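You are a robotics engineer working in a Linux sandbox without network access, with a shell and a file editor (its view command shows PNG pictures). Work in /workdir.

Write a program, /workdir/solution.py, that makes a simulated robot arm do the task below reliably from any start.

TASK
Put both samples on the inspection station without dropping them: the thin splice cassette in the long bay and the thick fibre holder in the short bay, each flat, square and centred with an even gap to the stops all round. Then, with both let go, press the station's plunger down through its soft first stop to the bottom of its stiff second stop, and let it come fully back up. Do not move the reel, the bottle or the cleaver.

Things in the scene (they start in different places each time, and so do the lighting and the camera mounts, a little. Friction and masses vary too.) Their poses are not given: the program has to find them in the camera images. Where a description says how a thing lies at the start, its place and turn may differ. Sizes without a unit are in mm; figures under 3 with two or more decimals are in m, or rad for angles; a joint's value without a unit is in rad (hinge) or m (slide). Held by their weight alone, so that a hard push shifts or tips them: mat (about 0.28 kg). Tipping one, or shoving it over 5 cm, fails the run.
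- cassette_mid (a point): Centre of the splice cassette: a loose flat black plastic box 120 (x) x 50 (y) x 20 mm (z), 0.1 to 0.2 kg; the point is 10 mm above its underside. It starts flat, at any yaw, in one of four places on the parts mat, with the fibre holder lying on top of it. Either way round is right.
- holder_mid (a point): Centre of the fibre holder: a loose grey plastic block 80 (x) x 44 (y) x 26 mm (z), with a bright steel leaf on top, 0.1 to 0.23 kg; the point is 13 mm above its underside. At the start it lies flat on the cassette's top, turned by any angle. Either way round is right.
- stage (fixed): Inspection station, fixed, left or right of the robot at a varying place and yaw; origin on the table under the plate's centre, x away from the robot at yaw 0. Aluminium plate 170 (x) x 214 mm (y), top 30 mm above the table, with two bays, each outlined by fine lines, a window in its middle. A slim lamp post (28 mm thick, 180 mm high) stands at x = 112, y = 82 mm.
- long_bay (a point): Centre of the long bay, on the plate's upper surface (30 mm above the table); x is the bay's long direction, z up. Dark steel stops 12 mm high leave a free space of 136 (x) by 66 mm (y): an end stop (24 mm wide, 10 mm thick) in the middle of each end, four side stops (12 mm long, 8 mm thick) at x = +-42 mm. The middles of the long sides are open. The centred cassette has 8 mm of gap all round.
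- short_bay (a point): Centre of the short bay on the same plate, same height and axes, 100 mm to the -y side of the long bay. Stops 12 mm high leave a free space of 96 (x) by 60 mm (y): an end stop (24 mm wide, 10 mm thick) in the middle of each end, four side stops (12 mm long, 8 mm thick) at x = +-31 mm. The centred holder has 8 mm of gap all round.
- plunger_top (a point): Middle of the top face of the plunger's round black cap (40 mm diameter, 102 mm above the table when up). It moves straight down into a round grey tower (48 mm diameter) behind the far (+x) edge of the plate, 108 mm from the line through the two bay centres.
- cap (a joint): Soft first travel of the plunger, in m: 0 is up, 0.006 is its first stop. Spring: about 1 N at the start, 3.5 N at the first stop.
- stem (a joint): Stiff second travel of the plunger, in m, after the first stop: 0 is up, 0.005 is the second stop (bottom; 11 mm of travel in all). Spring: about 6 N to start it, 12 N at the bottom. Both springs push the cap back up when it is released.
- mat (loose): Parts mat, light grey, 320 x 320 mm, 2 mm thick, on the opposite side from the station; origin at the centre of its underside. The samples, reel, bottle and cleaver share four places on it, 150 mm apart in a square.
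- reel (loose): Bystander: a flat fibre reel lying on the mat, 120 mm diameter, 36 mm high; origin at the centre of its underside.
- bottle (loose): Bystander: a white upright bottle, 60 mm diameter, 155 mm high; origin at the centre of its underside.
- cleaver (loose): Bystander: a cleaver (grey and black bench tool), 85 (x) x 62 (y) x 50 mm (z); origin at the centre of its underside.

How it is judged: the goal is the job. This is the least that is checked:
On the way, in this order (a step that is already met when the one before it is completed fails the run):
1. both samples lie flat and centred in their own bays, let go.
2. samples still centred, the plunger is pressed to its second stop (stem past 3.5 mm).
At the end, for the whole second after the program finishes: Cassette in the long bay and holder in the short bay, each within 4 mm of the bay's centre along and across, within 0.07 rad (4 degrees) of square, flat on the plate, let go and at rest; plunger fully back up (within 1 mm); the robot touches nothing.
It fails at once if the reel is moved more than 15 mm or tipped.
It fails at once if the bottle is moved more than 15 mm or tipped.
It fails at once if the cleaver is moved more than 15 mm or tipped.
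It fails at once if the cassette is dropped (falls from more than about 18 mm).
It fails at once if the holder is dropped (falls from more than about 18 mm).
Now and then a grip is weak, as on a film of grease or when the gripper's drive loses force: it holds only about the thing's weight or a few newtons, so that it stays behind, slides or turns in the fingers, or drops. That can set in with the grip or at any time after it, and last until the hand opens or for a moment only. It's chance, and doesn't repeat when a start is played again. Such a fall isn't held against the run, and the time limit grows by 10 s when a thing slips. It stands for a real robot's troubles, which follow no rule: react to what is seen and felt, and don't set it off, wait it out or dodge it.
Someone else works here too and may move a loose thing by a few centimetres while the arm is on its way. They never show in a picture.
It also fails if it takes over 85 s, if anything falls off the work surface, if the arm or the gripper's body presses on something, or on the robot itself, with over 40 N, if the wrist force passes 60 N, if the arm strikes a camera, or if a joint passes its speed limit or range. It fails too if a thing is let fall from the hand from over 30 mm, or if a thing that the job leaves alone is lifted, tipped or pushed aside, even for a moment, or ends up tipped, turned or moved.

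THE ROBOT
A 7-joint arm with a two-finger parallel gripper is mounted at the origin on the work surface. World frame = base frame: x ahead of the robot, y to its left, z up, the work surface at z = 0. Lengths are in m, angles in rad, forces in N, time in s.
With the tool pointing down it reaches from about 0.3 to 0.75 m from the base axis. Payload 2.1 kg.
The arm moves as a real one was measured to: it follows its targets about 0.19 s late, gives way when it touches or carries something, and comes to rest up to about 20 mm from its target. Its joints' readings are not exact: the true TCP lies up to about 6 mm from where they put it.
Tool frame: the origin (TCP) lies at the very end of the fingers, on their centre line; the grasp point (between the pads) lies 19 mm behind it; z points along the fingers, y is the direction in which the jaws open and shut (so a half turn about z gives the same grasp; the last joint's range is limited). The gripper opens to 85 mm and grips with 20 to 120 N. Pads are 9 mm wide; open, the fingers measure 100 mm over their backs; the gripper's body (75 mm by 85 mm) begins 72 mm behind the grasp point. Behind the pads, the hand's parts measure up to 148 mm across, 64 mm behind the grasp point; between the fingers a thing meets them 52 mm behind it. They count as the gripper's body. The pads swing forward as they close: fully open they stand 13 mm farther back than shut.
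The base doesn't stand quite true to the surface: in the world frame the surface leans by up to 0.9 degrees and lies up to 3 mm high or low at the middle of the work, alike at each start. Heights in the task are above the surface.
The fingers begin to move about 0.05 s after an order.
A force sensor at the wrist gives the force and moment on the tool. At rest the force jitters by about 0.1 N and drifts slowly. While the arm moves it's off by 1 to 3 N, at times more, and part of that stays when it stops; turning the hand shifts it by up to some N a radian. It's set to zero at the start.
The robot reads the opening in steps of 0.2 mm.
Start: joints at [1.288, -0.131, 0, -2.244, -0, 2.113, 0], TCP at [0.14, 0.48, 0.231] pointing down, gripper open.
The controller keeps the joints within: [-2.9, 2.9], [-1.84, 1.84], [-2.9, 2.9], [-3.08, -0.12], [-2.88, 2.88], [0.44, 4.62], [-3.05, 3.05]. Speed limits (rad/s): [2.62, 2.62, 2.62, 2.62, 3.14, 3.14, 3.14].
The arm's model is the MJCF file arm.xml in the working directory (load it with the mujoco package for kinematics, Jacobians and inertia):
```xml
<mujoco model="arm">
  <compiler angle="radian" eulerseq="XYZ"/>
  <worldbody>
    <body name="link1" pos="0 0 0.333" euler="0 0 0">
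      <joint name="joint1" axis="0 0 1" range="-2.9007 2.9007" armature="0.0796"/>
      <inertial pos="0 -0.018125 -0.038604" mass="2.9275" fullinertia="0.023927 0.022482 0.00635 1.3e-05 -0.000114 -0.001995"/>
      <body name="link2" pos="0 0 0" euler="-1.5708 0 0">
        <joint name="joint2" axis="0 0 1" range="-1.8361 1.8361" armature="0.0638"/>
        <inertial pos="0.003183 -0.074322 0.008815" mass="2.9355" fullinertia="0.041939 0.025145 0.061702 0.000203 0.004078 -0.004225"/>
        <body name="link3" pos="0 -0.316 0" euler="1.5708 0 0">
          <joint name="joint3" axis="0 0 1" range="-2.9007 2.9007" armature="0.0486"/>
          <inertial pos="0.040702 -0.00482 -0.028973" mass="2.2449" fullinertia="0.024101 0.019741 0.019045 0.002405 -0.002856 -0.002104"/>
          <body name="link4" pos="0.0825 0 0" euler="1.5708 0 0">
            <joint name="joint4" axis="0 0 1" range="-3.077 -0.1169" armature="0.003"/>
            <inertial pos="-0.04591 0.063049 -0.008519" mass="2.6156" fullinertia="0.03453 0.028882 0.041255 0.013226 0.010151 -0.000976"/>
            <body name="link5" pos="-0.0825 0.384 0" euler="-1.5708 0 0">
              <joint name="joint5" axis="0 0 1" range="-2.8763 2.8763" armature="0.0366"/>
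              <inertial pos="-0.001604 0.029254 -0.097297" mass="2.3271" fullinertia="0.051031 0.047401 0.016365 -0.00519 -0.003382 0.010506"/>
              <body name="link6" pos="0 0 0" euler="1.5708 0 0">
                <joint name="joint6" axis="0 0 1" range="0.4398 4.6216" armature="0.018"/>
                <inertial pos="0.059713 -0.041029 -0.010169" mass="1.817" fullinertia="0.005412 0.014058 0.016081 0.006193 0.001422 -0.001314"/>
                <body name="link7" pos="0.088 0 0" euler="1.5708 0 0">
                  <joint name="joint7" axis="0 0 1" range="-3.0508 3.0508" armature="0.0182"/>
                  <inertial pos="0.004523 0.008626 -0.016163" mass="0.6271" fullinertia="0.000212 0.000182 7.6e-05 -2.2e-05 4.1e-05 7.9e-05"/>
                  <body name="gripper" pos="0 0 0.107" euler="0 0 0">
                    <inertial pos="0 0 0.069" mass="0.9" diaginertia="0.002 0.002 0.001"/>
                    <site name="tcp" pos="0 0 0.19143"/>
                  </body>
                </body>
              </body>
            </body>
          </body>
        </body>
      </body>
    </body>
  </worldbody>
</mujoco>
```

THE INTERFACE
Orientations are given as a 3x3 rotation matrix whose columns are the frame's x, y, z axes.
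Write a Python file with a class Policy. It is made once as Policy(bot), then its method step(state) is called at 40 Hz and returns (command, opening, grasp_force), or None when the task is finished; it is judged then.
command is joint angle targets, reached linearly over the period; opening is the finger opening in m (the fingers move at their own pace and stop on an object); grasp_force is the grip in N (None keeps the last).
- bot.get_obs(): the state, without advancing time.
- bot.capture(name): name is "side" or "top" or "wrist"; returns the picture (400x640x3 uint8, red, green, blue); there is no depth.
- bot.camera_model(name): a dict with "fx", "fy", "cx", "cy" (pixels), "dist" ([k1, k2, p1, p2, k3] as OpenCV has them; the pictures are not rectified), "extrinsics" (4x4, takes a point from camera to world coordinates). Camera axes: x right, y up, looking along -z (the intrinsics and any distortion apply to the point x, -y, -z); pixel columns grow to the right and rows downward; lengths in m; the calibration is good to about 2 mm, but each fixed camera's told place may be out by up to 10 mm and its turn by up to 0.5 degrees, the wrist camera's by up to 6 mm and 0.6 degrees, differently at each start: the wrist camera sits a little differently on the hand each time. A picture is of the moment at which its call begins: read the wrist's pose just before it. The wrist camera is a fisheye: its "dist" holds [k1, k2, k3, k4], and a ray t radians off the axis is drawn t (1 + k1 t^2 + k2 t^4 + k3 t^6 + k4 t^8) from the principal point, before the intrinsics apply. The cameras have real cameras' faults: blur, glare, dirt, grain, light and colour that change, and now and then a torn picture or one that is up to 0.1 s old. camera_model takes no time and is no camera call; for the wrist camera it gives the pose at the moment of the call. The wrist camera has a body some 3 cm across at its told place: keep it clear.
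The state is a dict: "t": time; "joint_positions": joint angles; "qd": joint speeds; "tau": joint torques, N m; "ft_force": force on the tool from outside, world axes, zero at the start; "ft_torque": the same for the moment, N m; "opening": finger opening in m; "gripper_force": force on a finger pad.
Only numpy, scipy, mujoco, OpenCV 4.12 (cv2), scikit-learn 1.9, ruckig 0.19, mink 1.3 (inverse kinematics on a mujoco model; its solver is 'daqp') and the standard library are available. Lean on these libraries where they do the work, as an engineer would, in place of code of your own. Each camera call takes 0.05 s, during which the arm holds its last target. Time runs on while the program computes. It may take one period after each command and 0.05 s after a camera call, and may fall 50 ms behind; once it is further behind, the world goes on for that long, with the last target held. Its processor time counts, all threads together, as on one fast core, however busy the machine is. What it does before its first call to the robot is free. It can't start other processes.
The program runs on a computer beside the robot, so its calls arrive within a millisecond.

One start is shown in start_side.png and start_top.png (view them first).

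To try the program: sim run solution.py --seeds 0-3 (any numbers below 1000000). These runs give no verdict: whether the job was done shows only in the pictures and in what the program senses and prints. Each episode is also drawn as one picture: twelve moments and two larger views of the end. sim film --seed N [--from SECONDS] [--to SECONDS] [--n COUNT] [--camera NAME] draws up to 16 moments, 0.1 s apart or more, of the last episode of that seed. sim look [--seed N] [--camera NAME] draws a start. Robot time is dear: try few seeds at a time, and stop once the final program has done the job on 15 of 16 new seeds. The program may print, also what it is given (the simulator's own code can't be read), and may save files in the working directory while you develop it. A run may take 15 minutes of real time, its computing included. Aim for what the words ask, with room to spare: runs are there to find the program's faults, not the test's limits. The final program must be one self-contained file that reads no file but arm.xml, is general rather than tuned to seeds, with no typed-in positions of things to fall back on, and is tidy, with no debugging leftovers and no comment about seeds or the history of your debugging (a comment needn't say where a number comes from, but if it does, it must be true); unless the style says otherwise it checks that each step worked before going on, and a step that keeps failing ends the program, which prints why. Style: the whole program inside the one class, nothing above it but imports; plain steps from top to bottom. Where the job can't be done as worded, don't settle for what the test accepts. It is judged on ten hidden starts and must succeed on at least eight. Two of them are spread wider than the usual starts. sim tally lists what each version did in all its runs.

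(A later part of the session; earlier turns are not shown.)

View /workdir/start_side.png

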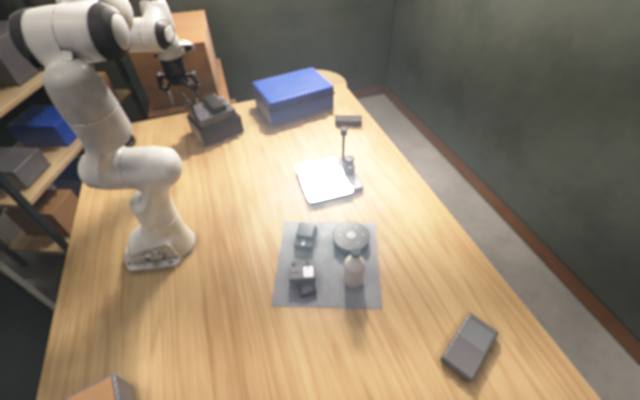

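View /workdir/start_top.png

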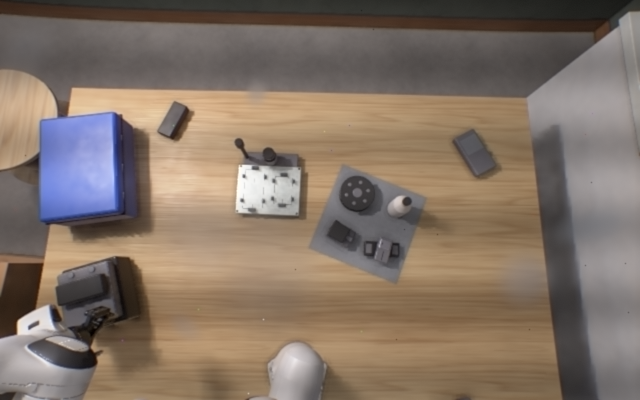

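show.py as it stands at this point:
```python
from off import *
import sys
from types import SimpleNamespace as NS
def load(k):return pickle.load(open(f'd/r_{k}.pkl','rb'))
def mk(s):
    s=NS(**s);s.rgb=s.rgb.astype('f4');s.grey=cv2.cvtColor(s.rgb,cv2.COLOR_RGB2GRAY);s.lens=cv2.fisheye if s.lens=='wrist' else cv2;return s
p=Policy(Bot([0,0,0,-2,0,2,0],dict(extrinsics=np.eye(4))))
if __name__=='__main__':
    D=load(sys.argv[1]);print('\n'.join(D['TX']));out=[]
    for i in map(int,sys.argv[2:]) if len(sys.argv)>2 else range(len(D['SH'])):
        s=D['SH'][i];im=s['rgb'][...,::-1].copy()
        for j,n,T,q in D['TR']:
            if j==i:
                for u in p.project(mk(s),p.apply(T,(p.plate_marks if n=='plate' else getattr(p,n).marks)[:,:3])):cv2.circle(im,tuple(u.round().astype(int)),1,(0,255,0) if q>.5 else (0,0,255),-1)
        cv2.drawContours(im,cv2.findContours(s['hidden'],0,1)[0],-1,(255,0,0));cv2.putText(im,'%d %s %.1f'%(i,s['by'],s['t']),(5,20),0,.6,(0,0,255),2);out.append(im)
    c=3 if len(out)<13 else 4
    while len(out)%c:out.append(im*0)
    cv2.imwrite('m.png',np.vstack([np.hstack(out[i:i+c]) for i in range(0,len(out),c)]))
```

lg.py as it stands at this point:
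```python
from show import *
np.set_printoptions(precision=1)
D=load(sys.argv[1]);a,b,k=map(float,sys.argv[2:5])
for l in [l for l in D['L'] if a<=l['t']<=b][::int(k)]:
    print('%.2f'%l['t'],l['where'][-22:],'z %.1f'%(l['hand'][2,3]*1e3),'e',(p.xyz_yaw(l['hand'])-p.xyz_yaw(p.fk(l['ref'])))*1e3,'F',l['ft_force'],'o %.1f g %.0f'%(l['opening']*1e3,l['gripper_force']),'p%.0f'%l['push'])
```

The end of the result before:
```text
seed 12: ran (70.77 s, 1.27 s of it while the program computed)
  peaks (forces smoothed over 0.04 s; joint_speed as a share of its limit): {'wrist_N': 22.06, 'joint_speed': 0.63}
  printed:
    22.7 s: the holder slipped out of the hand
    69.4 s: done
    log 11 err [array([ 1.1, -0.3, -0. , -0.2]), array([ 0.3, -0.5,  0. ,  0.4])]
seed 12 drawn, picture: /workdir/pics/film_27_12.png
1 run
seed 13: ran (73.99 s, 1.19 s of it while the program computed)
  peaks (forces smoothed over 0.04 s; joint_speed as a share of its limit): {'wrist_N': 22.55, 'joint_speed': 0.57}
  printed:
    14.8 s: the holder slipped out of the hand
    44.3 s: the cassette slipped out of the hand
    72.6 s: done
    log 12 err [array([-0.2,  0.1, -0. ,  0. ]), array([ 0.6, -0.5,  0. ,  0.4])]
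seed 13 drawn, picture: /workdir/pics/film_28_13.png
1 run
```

```bash
cd /workdir; python show.py 12 | grep -E "find|SAY|seated"; python show.py 11 7 8 9 10 11 12 15 16 17 | tail -n +8
```

View /workdir/m.png

View /workdir/pics/film_28_13.png

```text
8.7 #4 find search holder [ 490.9  224.3   52.1 -148.5] tilt [-0. -0.] q 0.97
14.8 SAY the holder slipped out of the hand
17.9 #7 find search holder [ 492.4  224.6   48.7 -148.4] tilt [-0. -0.] q 0.96
30.2    seated holder True [ 0.6  0.1 -0.7 -0.1]
34.2 #12 find search cassette [493.2 206.2  26.3 100. ] tilt [0. 0.] q 0.91
44.3 SAY the cassette slipped out of the hand
48.2 #15 find search cassette [361.4 191.2  24.1  91.7] tilt [ 0. -0.] q 0.89
60.7    seated cassette True [ 0.5 -1.   1.7  0.2]
62.9    seated holder True [-0.2  0.1 -0.   0.2]
62.9    seated cassette True [ 0.6 -0.5  0.   0.4]
72.6    seated holder True [-0.2  0.1 -0.   0. ]
72.6    seated cassette True [ 0.6 -0.5  0.   0.4]
72.6 SAY done
22.7 #7 look_at_held track holder [ 486.4 -338.3   78.1  -15.2] tilt [-0. -0.] q 0.07
22.7 #7 look_at_held track holder [ 486.5 -336.8   72.6  -13.9] tilt [ 7.  -3.3] q 0.10
22.7 #7 look_at_held track holder [ 494.4 -339.1  100.2  -14.5] tilt [-0. -0.] q 0.32
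22.7 #7 look_at_held track holder [ 495.6 -339.4   98.5  -15.1] tilt [-1.7 -1.7] q 0.35
22.7 #7 look_at_held track holder [ 483.9 -335.8   96.8  -14.4] tilt [ 0. -0.] q 0.39
22.7 #7 look_at_held track holder [ 480.8 -335.4  102.3  -12.2] tilt [ 8.3 -4.8] q 0.52
22.7 #7 look_at_held track holder [ 494.8 -339.5   99.8  -15.2] tilt [-0. -0.] q 0.36
22.7 #7 look_at_held track holder [ 494.4 -339.2  101.6  -13. ] tilt [10.  -1.5] q 0.30
22.7 #7 look_at_held track holder [ 496.9 -339.    95.3  -14.5] tilt [ 0. -0.] q 0.35
22.7 #7 look_at_held track holder [ 492.1 -343.8   94.1  -12.6] tilt [10.9 -2.5] q 0.07
22.7 #7 look_at_held track holder [ 484.4 -336.2   99.1  -14.3] tilt [0. 0.] q 0.45
22.7 #7 look_at_held track holder [ 484.3 -339.8  100.1  -13.3] tilt [-11.    6.8] q 0.08
22.7 #7 look_at_held track holder [ 482.8 -336.2  101.1  -14.4] tilt [-0.  0.] q 0.52
22.7 #7 look_at_held track holder [ 485.4 -340.    94.5  -13.8] tilt [-10.5   2.7] q 0.08
22.7 #7 look_at_held track plate [ 504.9 -278.4   32.2  -17. ] tilt [-0.4 -0.2] q 0.76
22.7 SAY the holder slipped out of the hand
26.0 #8 find search holder [ 495.2 -333.6   55.4  -14.5] tilt [-0.  0.] q 0.92
28.1 #9 pick search holder [ 494.  -332.7   59.1  -14.3] tilt [ 0. -0.] q 0.85
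29.8 #10 pick track holder [ 493.7 -332.7   59.5  -14.4] tilt [ 0. -0.] q 0.77
29.8 #10 pick track holder [ 493.8 -332.7   59.3  -14.4] tilt [-0.1 -1.1] q 0.76
32.4 #11 look_at_held track holder [ 490.2 -325.9   91.2  -16.7] tilt [0. 0.] q 0.84
32.4 #11 look_at_held track holder [ 490.2 -325.9   91.3  -16.6] tilt [ 0.2 -0.5] q 0.83
32.4 #11 look_at_held track plate [ 504.8 -278.9   33.   -17.1] tilt [-0.4 -0.2] q 0.73
34.7 #12 look_at_held track holder [ 490.7 -327.1   59.5  -17.1] tilt [-0. -0.] q 0.76
34.7 #12 look_at_held track holder [ 490.9 -327.1   59.   -17.2] tilt [-0.4 -0. ] q 0.70
34.7 #12 look_at_held track plate [ 504.7 -278.7   32.8  -17. ] tilt [-0.5 -0.2] q 0.64
34.7    seated holder True [ 0.9 -0.2  1.  -0.2]
39.0 #13 find search cassette [386.4 392.7  28.8  93.4] tilt [-0. -0.] q 0.95
42.1 #14 pick search cassette [385.7 392.7  27.6  93.5] tilt [-0. -0.] q 0.88
43.8 #15 pick track cassette [385.2 392.8  28.3  93.5] tilt [-0.  -0.1] q 0.67
43.8 #15 pick track cassette [385.  393.2  29.5  93.6] tilt [-0.1 -1.1] q 0.48
55.0 #16 look_at_held track cassette [ 517.9 -232.4   81.5  163. ] tilt [ 0.1 -0. ] q 0.85
55.0 #16 look_at_held track cassette [ 517.4 -232.5   83.   163.1] tilt [ 0.9 -1.6] q 0.89
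55.0 #16 look_at_held track plate [ 504.7 -278.4   32.4  -17. ] tilt [-0.4 -0.2] q 0.82
57.5 #17 look_at_held track cassette [ 519.1 -231.4   54.6  163.2] tilt [ 0. -0.] q 0.83
57.5 #17 look_at_held track cassette [ 519.  -231.4   54.7  163.3] tilt [-0.5 -2.2] q 0.82
57.5 #17 look_at_held track plate [ 504.6 -278.2   32.9  -17. ] tilt [-0.4 -0.3] q 0.79
57.5    seated cassette True [ 0.3 -0.9  1.3  0.3]
59.7 #18 inspect track plate [ 504.7 -278.6   32.9  -17.1] tilt [-0.5 -0.3] q 0.89
59.7 #18 inspect track holder [ 490.8 -327.1   58.6  -17.3] tilt [-0.5 -0.3] q 0.93
59.7    seated holder True [ 1.1 -0.3 -0.  -0.2]
59.7 #18 inspect track cassette [ 519.4 -231.4   53.3  163.3] tilt [-0.5 -0.3] q 0.80
59.7    seated cassette True [ 0.3 -0.5  0.   0.4]
59.7 cap -0.4
69.4 #19 inspect track plate [ 504.7 -278.5   33.   -17.1] tilt [-0.5 -0.3] q 0.88
69.4 #19 inspect track holder [ 490.8 -327.    58.6  -17.3] tilt [-0.5 -0.3] q 0.92
69.4    seated holder True [ 1.1 -0.3 -0.  -0.2]
69.4 #19 inspect track cassette [ 519.4 -231.4   53.4  163.3] tilt [-0.5 -0.3] q 0.78
69.4    seated cassette True [ 0.3 -0.5  0.   0.4]
69.4 cap -0.4
69.4 SAY done
```

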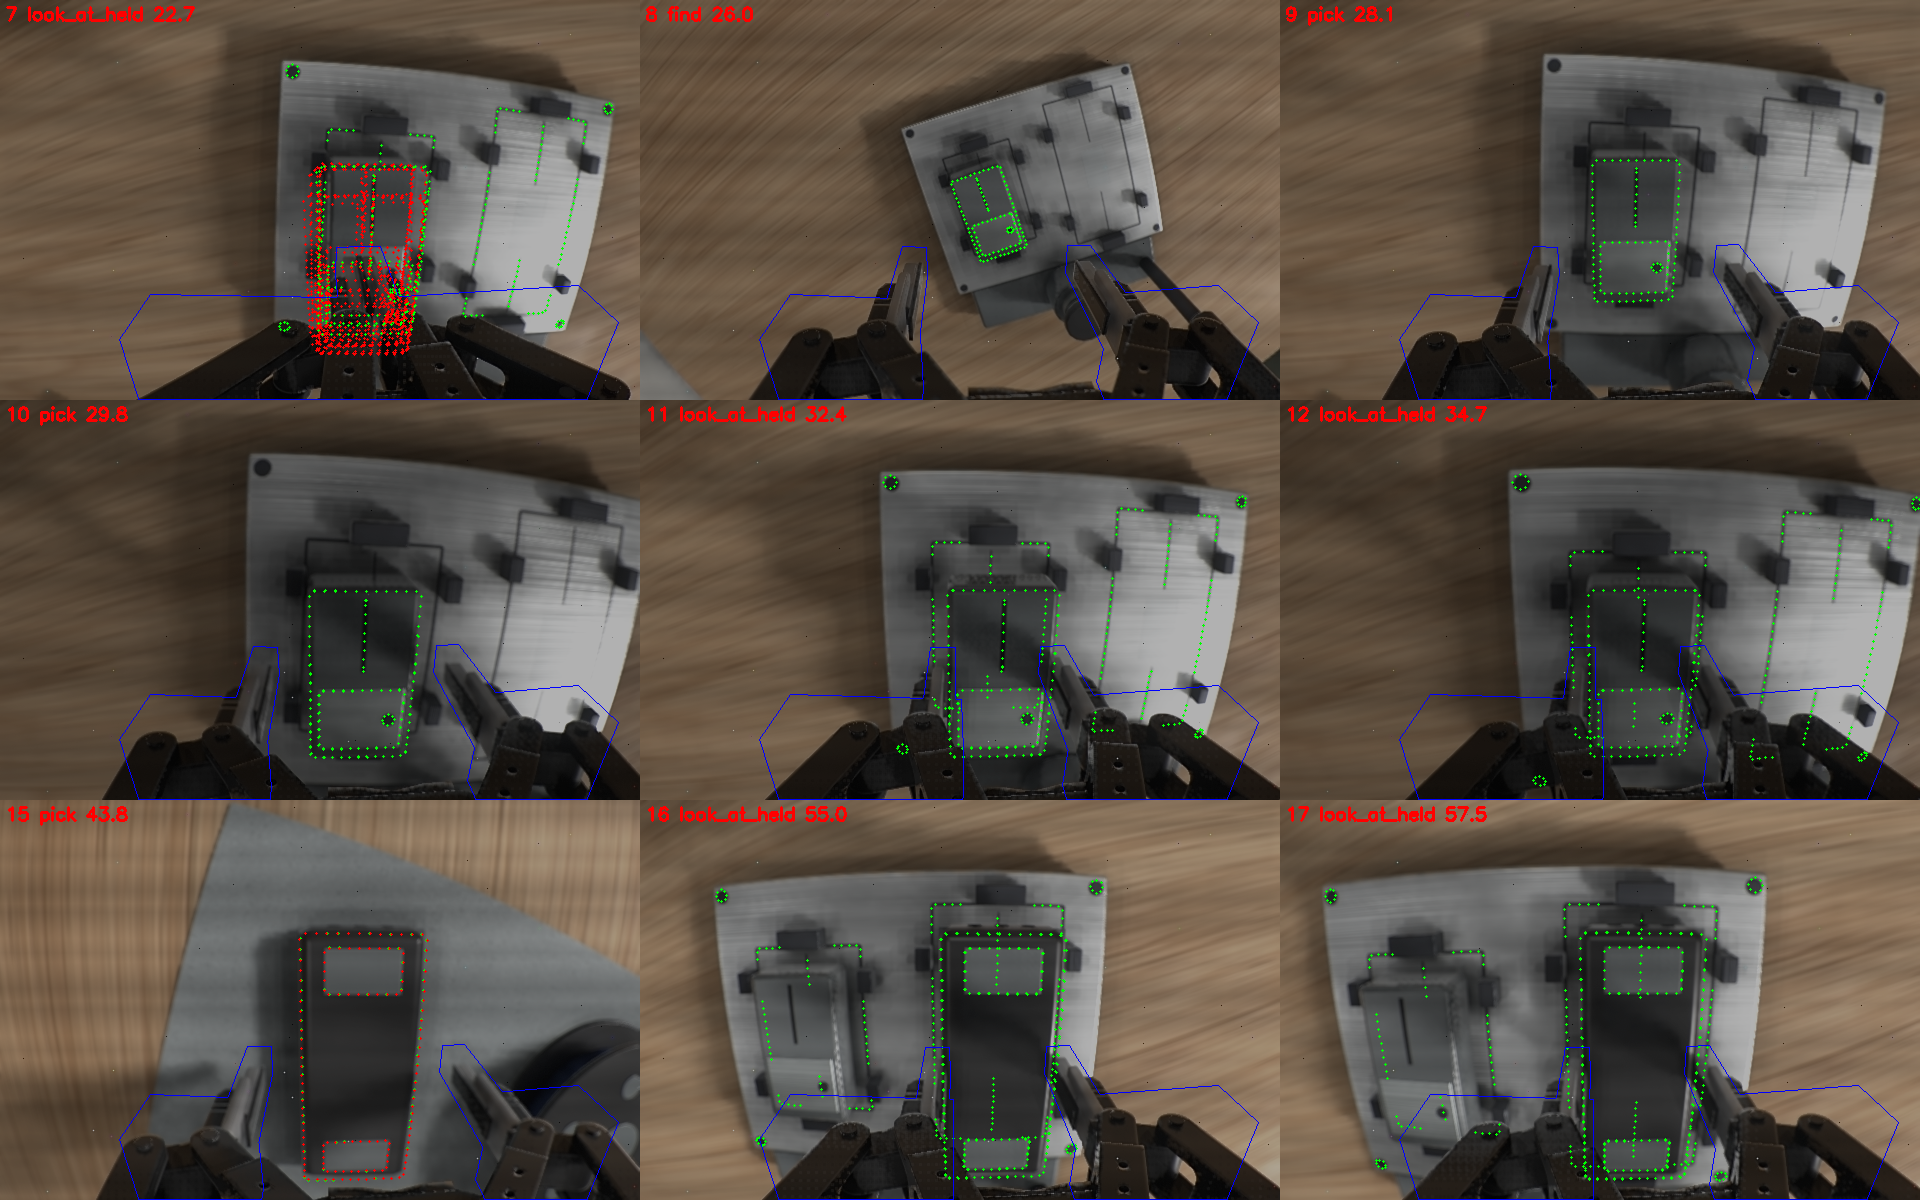

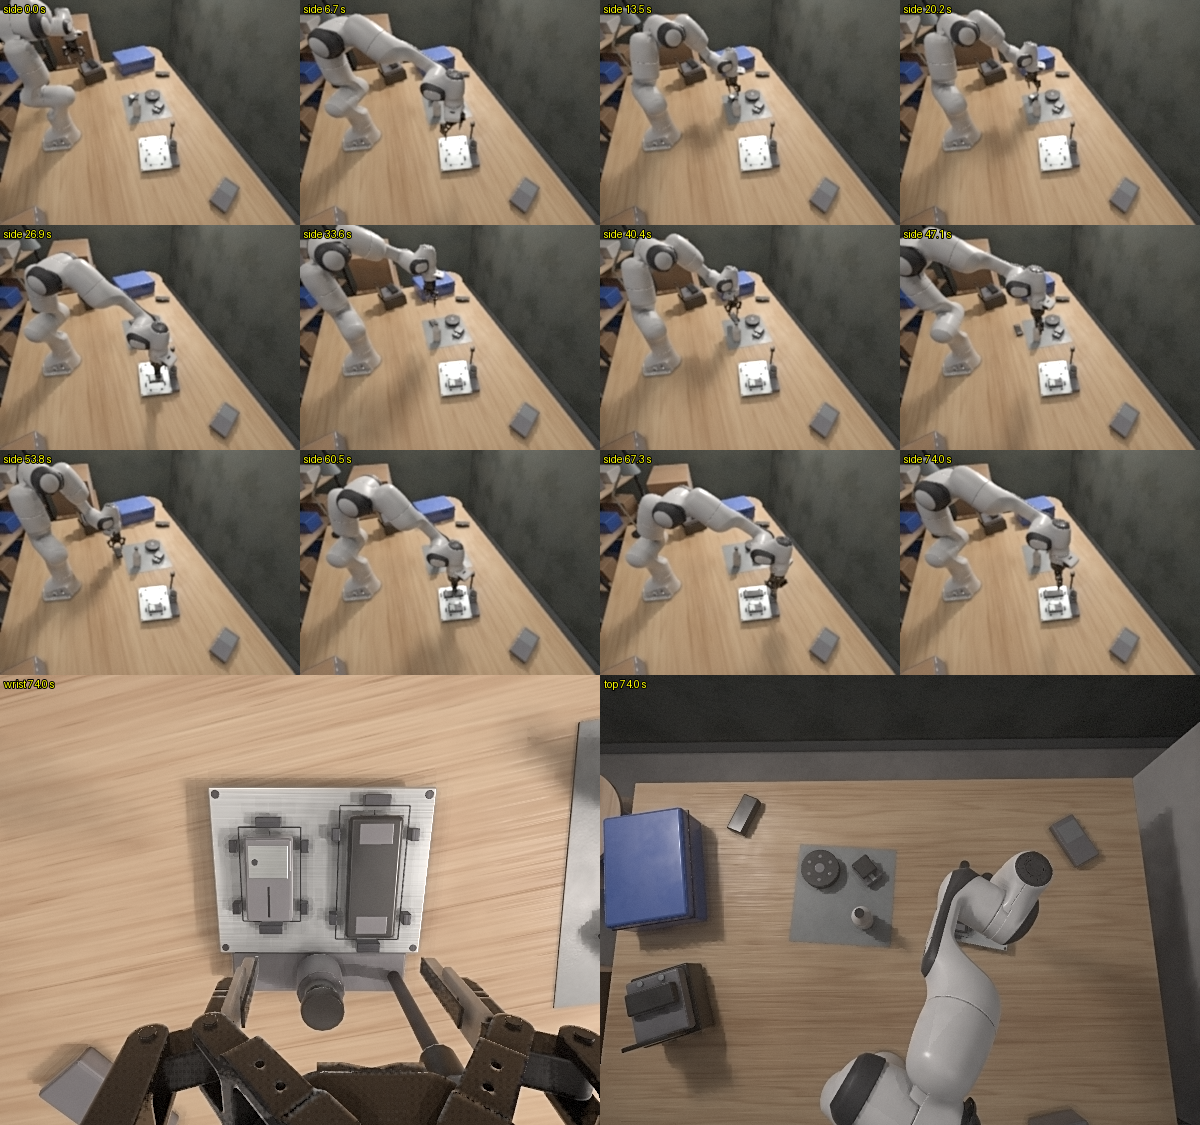

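```bash
cd /workdir; python lg.py 11 51.3 57.8 4
```

```text
51.31 transfer/place/move z 59.5 e [ 0.4  0.7 -0.  -0.8] F [ 0.8  1.5 -1.5] o 45.6 g 74 p-2
51.41 transfer/place/move z 59.5 e [ 0.4  0.7  0.  -0.8] F [ 0.6  1.6 -1.7] o 45.6 g 74 p-2
51.51 transfer/place/move z 59.5 e [ 0.4  0.7  0.4 -0.8] F [ 0.8  1.6 -1.3] o 45.6 g 74 p-2
51.61 transfer/place/move z 59.1 e [ 0.5  0.7  0.9 -0.8] F [ 0.5  1.9 -1.2] o 45.6 g 74 p-2
51.71 transfer/place/move z 57.8 e [ 0.7  0.6  1.1 -0.8] F [ 0.8  1.8 -1.3] o 45.6 g 74 p-2
51.81 transfer/place/move z 55.7 e [ 0.8  0.5  0.9 -0.8] F [ 0.7  1.4 -1.3] o 45.6 g 74 p-2
51.91 transfer/place/move z 53.2 e [ 0.8  0.6  0.5 -0.8] F [ 0.6  1.7 -1.2] o 45.6 g 74 p-2
52.01 transfer/place/move z 50.8 e [ 0.7  0.6  0.  -0.8] F [ 1.   1.8 -1.3] o 45.6 g 74 p-2
52.11 transfer/place/move z 49.3 e [ 1.   0.5  0.6 -0.8] F [ 0.8  2.3 -0.1] o 45.6 g 75 p-2
52.21 transfer/place/move z 48.9 e [ 1.   0.4  2.2 -0.8] F [0.5 2.1 0.5] o 45.6 g 75 p-2
52.31 transfer/place/move z 48.2 e [ 1.2  0.4  3.5 -0.8] F [1.1 2.4 1.5] o 45.6 g 75 p-2
52.41 transfer/place/move z 46.8 e [ 1.4  0.2  4.1 -0.8] F [1.2 2.3 2.5] o 45.6 g 75 p-2
52.51 transfer/place/move z 46.1 e [ 1.8 -0.   5.3 -0.9] F [0.6 2.2 4.5] o 45.6 g 75 p-2
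52.61 transfer/place/move z 46.0 e [ 2.  -0.3  7.2 -1.3] F [0.3 2.6 6.4] o 45.6 g 75 p-2
52.71 transfer/place/move z 45.9 e [ 2.3 -0.6  8.8 -1.6] F [-0.1  2.4  7.5] o 45.6 g 75 p-2
52.81 transfer/place/move z 45.9 e [ 2.5 -0.8  9.8 -1.7] F [-0.1  2.3  8.4] o 45.6 g 75 p-2
52.91 transfer/place/move z 45.8 e [ 2.7 -0.9 10.2 -1.8] F [-0.4  2.4  9.2] o 45.6 g 75 p-2
53.01 transfer/place/wait z 45.8 e [ 2.7 -0.9 10.3 -1.8] F [-0.6  2.3  9.7] o 45.6 g 75 p-2
53.11 transfer/place/wait z 45.8 e [ 2.7 -0.9 10.3 -1.8] F [-0.2  2.2  9.7] o 45.6 g 76 p-2
53.21 transfer/place/wait z 45.8 e [ 2.6 -0.9 10.3 -1.8] F [-0.2  2.2  9.9] o 45.6 g 76 p-2
53.31 transfer/place/wait z 45.8 e [ 2.6 -0.9 10.3 -1.8] F [ 0.   2.1 10. ] o 45.6 g 76 p-2
53.41 transfer/place/wait z 45.8 e [ 2.6 -0.9 10.3 -1.8] F [ 0.1  2.  10.3] o 45.6 g 76 p-2
53.51 transfer/place/wait z 45.8 e [ 2.6 -0.9 10.3 -1.8] F [ 0.2  2.2 10.1] o 45.6 g 76 p-2
53.61 transfer/place/move z 45.8 e [ 2.6 -0.9 10.3 -1.8] F [-0.   2.2 10.2] o 45.6 g 76 p-2
53.71 transfer/place/move z 45.8 e [ 2.6 -0.9 10.2 -1.8] F [ 0.1  2.4 10.1] o 45.6 g 76 p-2
53.81 transfer/place/move z 45.8 e [ 2.3 -0.8  9.5 -1.8] F [0.3 2.  9.9] o 45.6 g 76 p-2
53.91 transfer/place/move z 45.9 e [ 1.6 -0.6  7.4 -1.8] F [-0.2  2.1  7.6] o 45.6 g 75 p-2
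54.01 transfer/place/move z 46.1 e [ 0.3 -0.2  3.8 -1.8] F [0.1 1.7 2.6] o 45.6 g 75 p-2
54.11 transfer/place/move z 47.0 e [-1.8  0.4 -0.4 -1.8] F [-0.1  1.4  1.6] o 45.6 g 75 p-2
54.21 transfer/place/move z 49.5 e [-3.2  0.7 -3.4 -1.8] F [ 0.3  1.7 -1.6] o 45.6 g 74 p-2
54.31 transfer/place/move z 52.9 e [-3.1  0.4 -5.6 -1.8] F [ 0.7  1.5 -1.9] o 45.6 g 74 p-2
54.41 transfer/place/move z 57.0 e [-2.5 -0.2 -6.7 -1.8] F [ 0.6  1.6 -1.8] o 45.6 g 74 p-2
54.51 transfer/place/move z 61.5 e [-1.9 -0.7 -6.3 -1.8] F [ 0.9  1.9 -1.6] o 45.6 g 74 p-2
54.61 transfer/place/move z 65.6 e [-1.4 -1.  -4.8 -1.8] F [ 0.8  1.3 -1.2] o 45.6 g 74 p-2
54.71 _held/snap/snap/settle z 68.1 e [-1.2 -1.2 -3.3 -1.8] F [ 0.5  1.5 -1.5] o 45.6 g 74 p-2
54.81 _held/snap/snap/settle z 69.0 e [-1.1 -1.3 -2.5 -1.8] F [ 0.5  1.6 -1. ] o 45.6 g 74 p-2
55.06 nsfer/place/place/move z 69.0 e [-1.1 -1.3 -2.5 -1.8] F [ 0.7  1.5 -1.7] o 45.6 g 74 p-2
55.16 nsfer/place/place/move z 69.0 e [-1.1 -1.3 -2.5 -1.8] F [ 0.3  1.6 -2.1] o 45.6 g 74 p-2
55.26 nsfer/place/place/move z 69.0 e [-1.  -1.2 -2.2 -1.6] F [ 0.3  1.4 -1.9] o 45.6 g 74 p-2
55.36 nsfer/place/place/move z 68.8 e [-1.  -0.8 -0.9 -0.8] F [ 0.4  1.8 -1.4] o 45.6 g 74 p-2
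55.46 nsfer/place/place/move z 67.2 e [-1.4 -0.1  0.7  0.4] F [ 0.4  1.4 -0.8] o 45.6 g 74 p-2
55.56 nsfer/place/place/move z 63.1 e [-0.8 -0.   1.4  1.5] F [ 1.2  1.7 -1.3] o 45.6 g 74 p-2
55.66 nsfer/place/place/move z 56.9 e [-0.2 -0.3  0.5  1.9] F [ 0.5  2.3 -1.6] o 45.6 g 74 p-2
55.76 nsfer/place/place/move z 50.4 e [-0.4 -0.3 -1.   2.2] F [ 1.   1.8 -2. ] o 45.6 g 74 p-2
55.86 nsfer/place/place/move z 45.9 e [-1.1 -0.1 -1.8  2.4] F [ 0.2  1.8 -2.1] o 45.6 g 74 p-2
55.96 nsfer/place/place/move z 44.7 e [-1.5  0.  -1.1  2.6] F [ 0.5  2.  -1.9] o 45.6 g 74 p-2
56.06 fer/place/place/settle z 45.2 e [-0.2 -0.5 -0.2  2.6] F [ 0.8  1.9 -0.8] o 45.6 g 74 p-2
56.16 nsfer/place/place/move z 45.2 e [-0.1 -0.6 -0.1  2.6] F [ 1.   1.9 -1.4] o 45.6 g 74 p-2
56.26 nsfer/place/place/move z 45.2 e [-0.1 -0.6 -0.1  2.6] F [ 0.6  2.  -1.4] o 45.6 g 74 p-2
56.36 nsfer/place/place/move z 45.2 e [-0.1 -0.6 -0.1  2.6] F [ 0.6  2.  -1.6] o 45.6 g 74 p-2
56.46 nsfer/place/place/move z 45.2 e [-0.1 -0.6  0.1  2.6] F [ 0.6  2.1 -1.4] o 45.6 g 74 p-2
56.56 nsfer/place/place/move z 45.1 e [-0.1 -0.6  0.4  2.6] F [ 0.8  2.2 -1.2] o 45.6 g 74 p-2
56.66 nsfer/place/place/move z 44.5 e [-0.1 -0.6  0.4  2.6] F [ 0.8  2.  -1.2] o 45.6 g 74 p-2
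56.76 nsfer/place/place/move z 43.3 e [ 0.1 -0.7 -0.1  2.6] F [ 0.4  1.7 -1.1] o 45.6 g 74 p-2
56.86 nsfer/place/place/move z 42.0 e [-0.2 -0.5 -0.6  2.6] F [ 0.5  1.7 -1. ] o 45.6 g 74 p-2
56.96 nsfer/place/place/move z 41.4 e [-0.5 -0.4 -0.3  2.6] F [ 0.4  2.  -1.3] o 45.6 g 74 p-2
57.06 nsfer/place/place/move z 41.5 e [-0.1 -0.6  0.5  2.7] F [ 0.4  2.1 -1. ] o 45.6 g 74 p-2
57.16 nsfer/place/place/move z 41.2 e [ 0.4 -0.7  1.   2.8] F [ 0.4  2.3 -0.5] o 45.6 g 74 p-2
57.26 nsfer/place/place/move z 40.2 e [ 0.6 -0.7  0.8  2.8] F [-0.9  3.1  5.4] o 45.6 g 75 p-2
57.51 ansfer/let_go/set_jaws z 40.2 e [ 0.6 -0.7  0.   2.9] F [-0.   2.   1.8] o 45.6 g 75 p0
57.61 ansfer/let_go/set_jaws z 40.2 e [ 0.6 -0.7 -0.   2.9] F [0.  2.  0.5] o 51.7 g 0 p0
57.71 ansfer/let_go/set_jaws z 40.2 e [ 0.6 -0.7 -0.   2.9] F [0.5 1.7 0.6] o 66.6 g 0 p0
```

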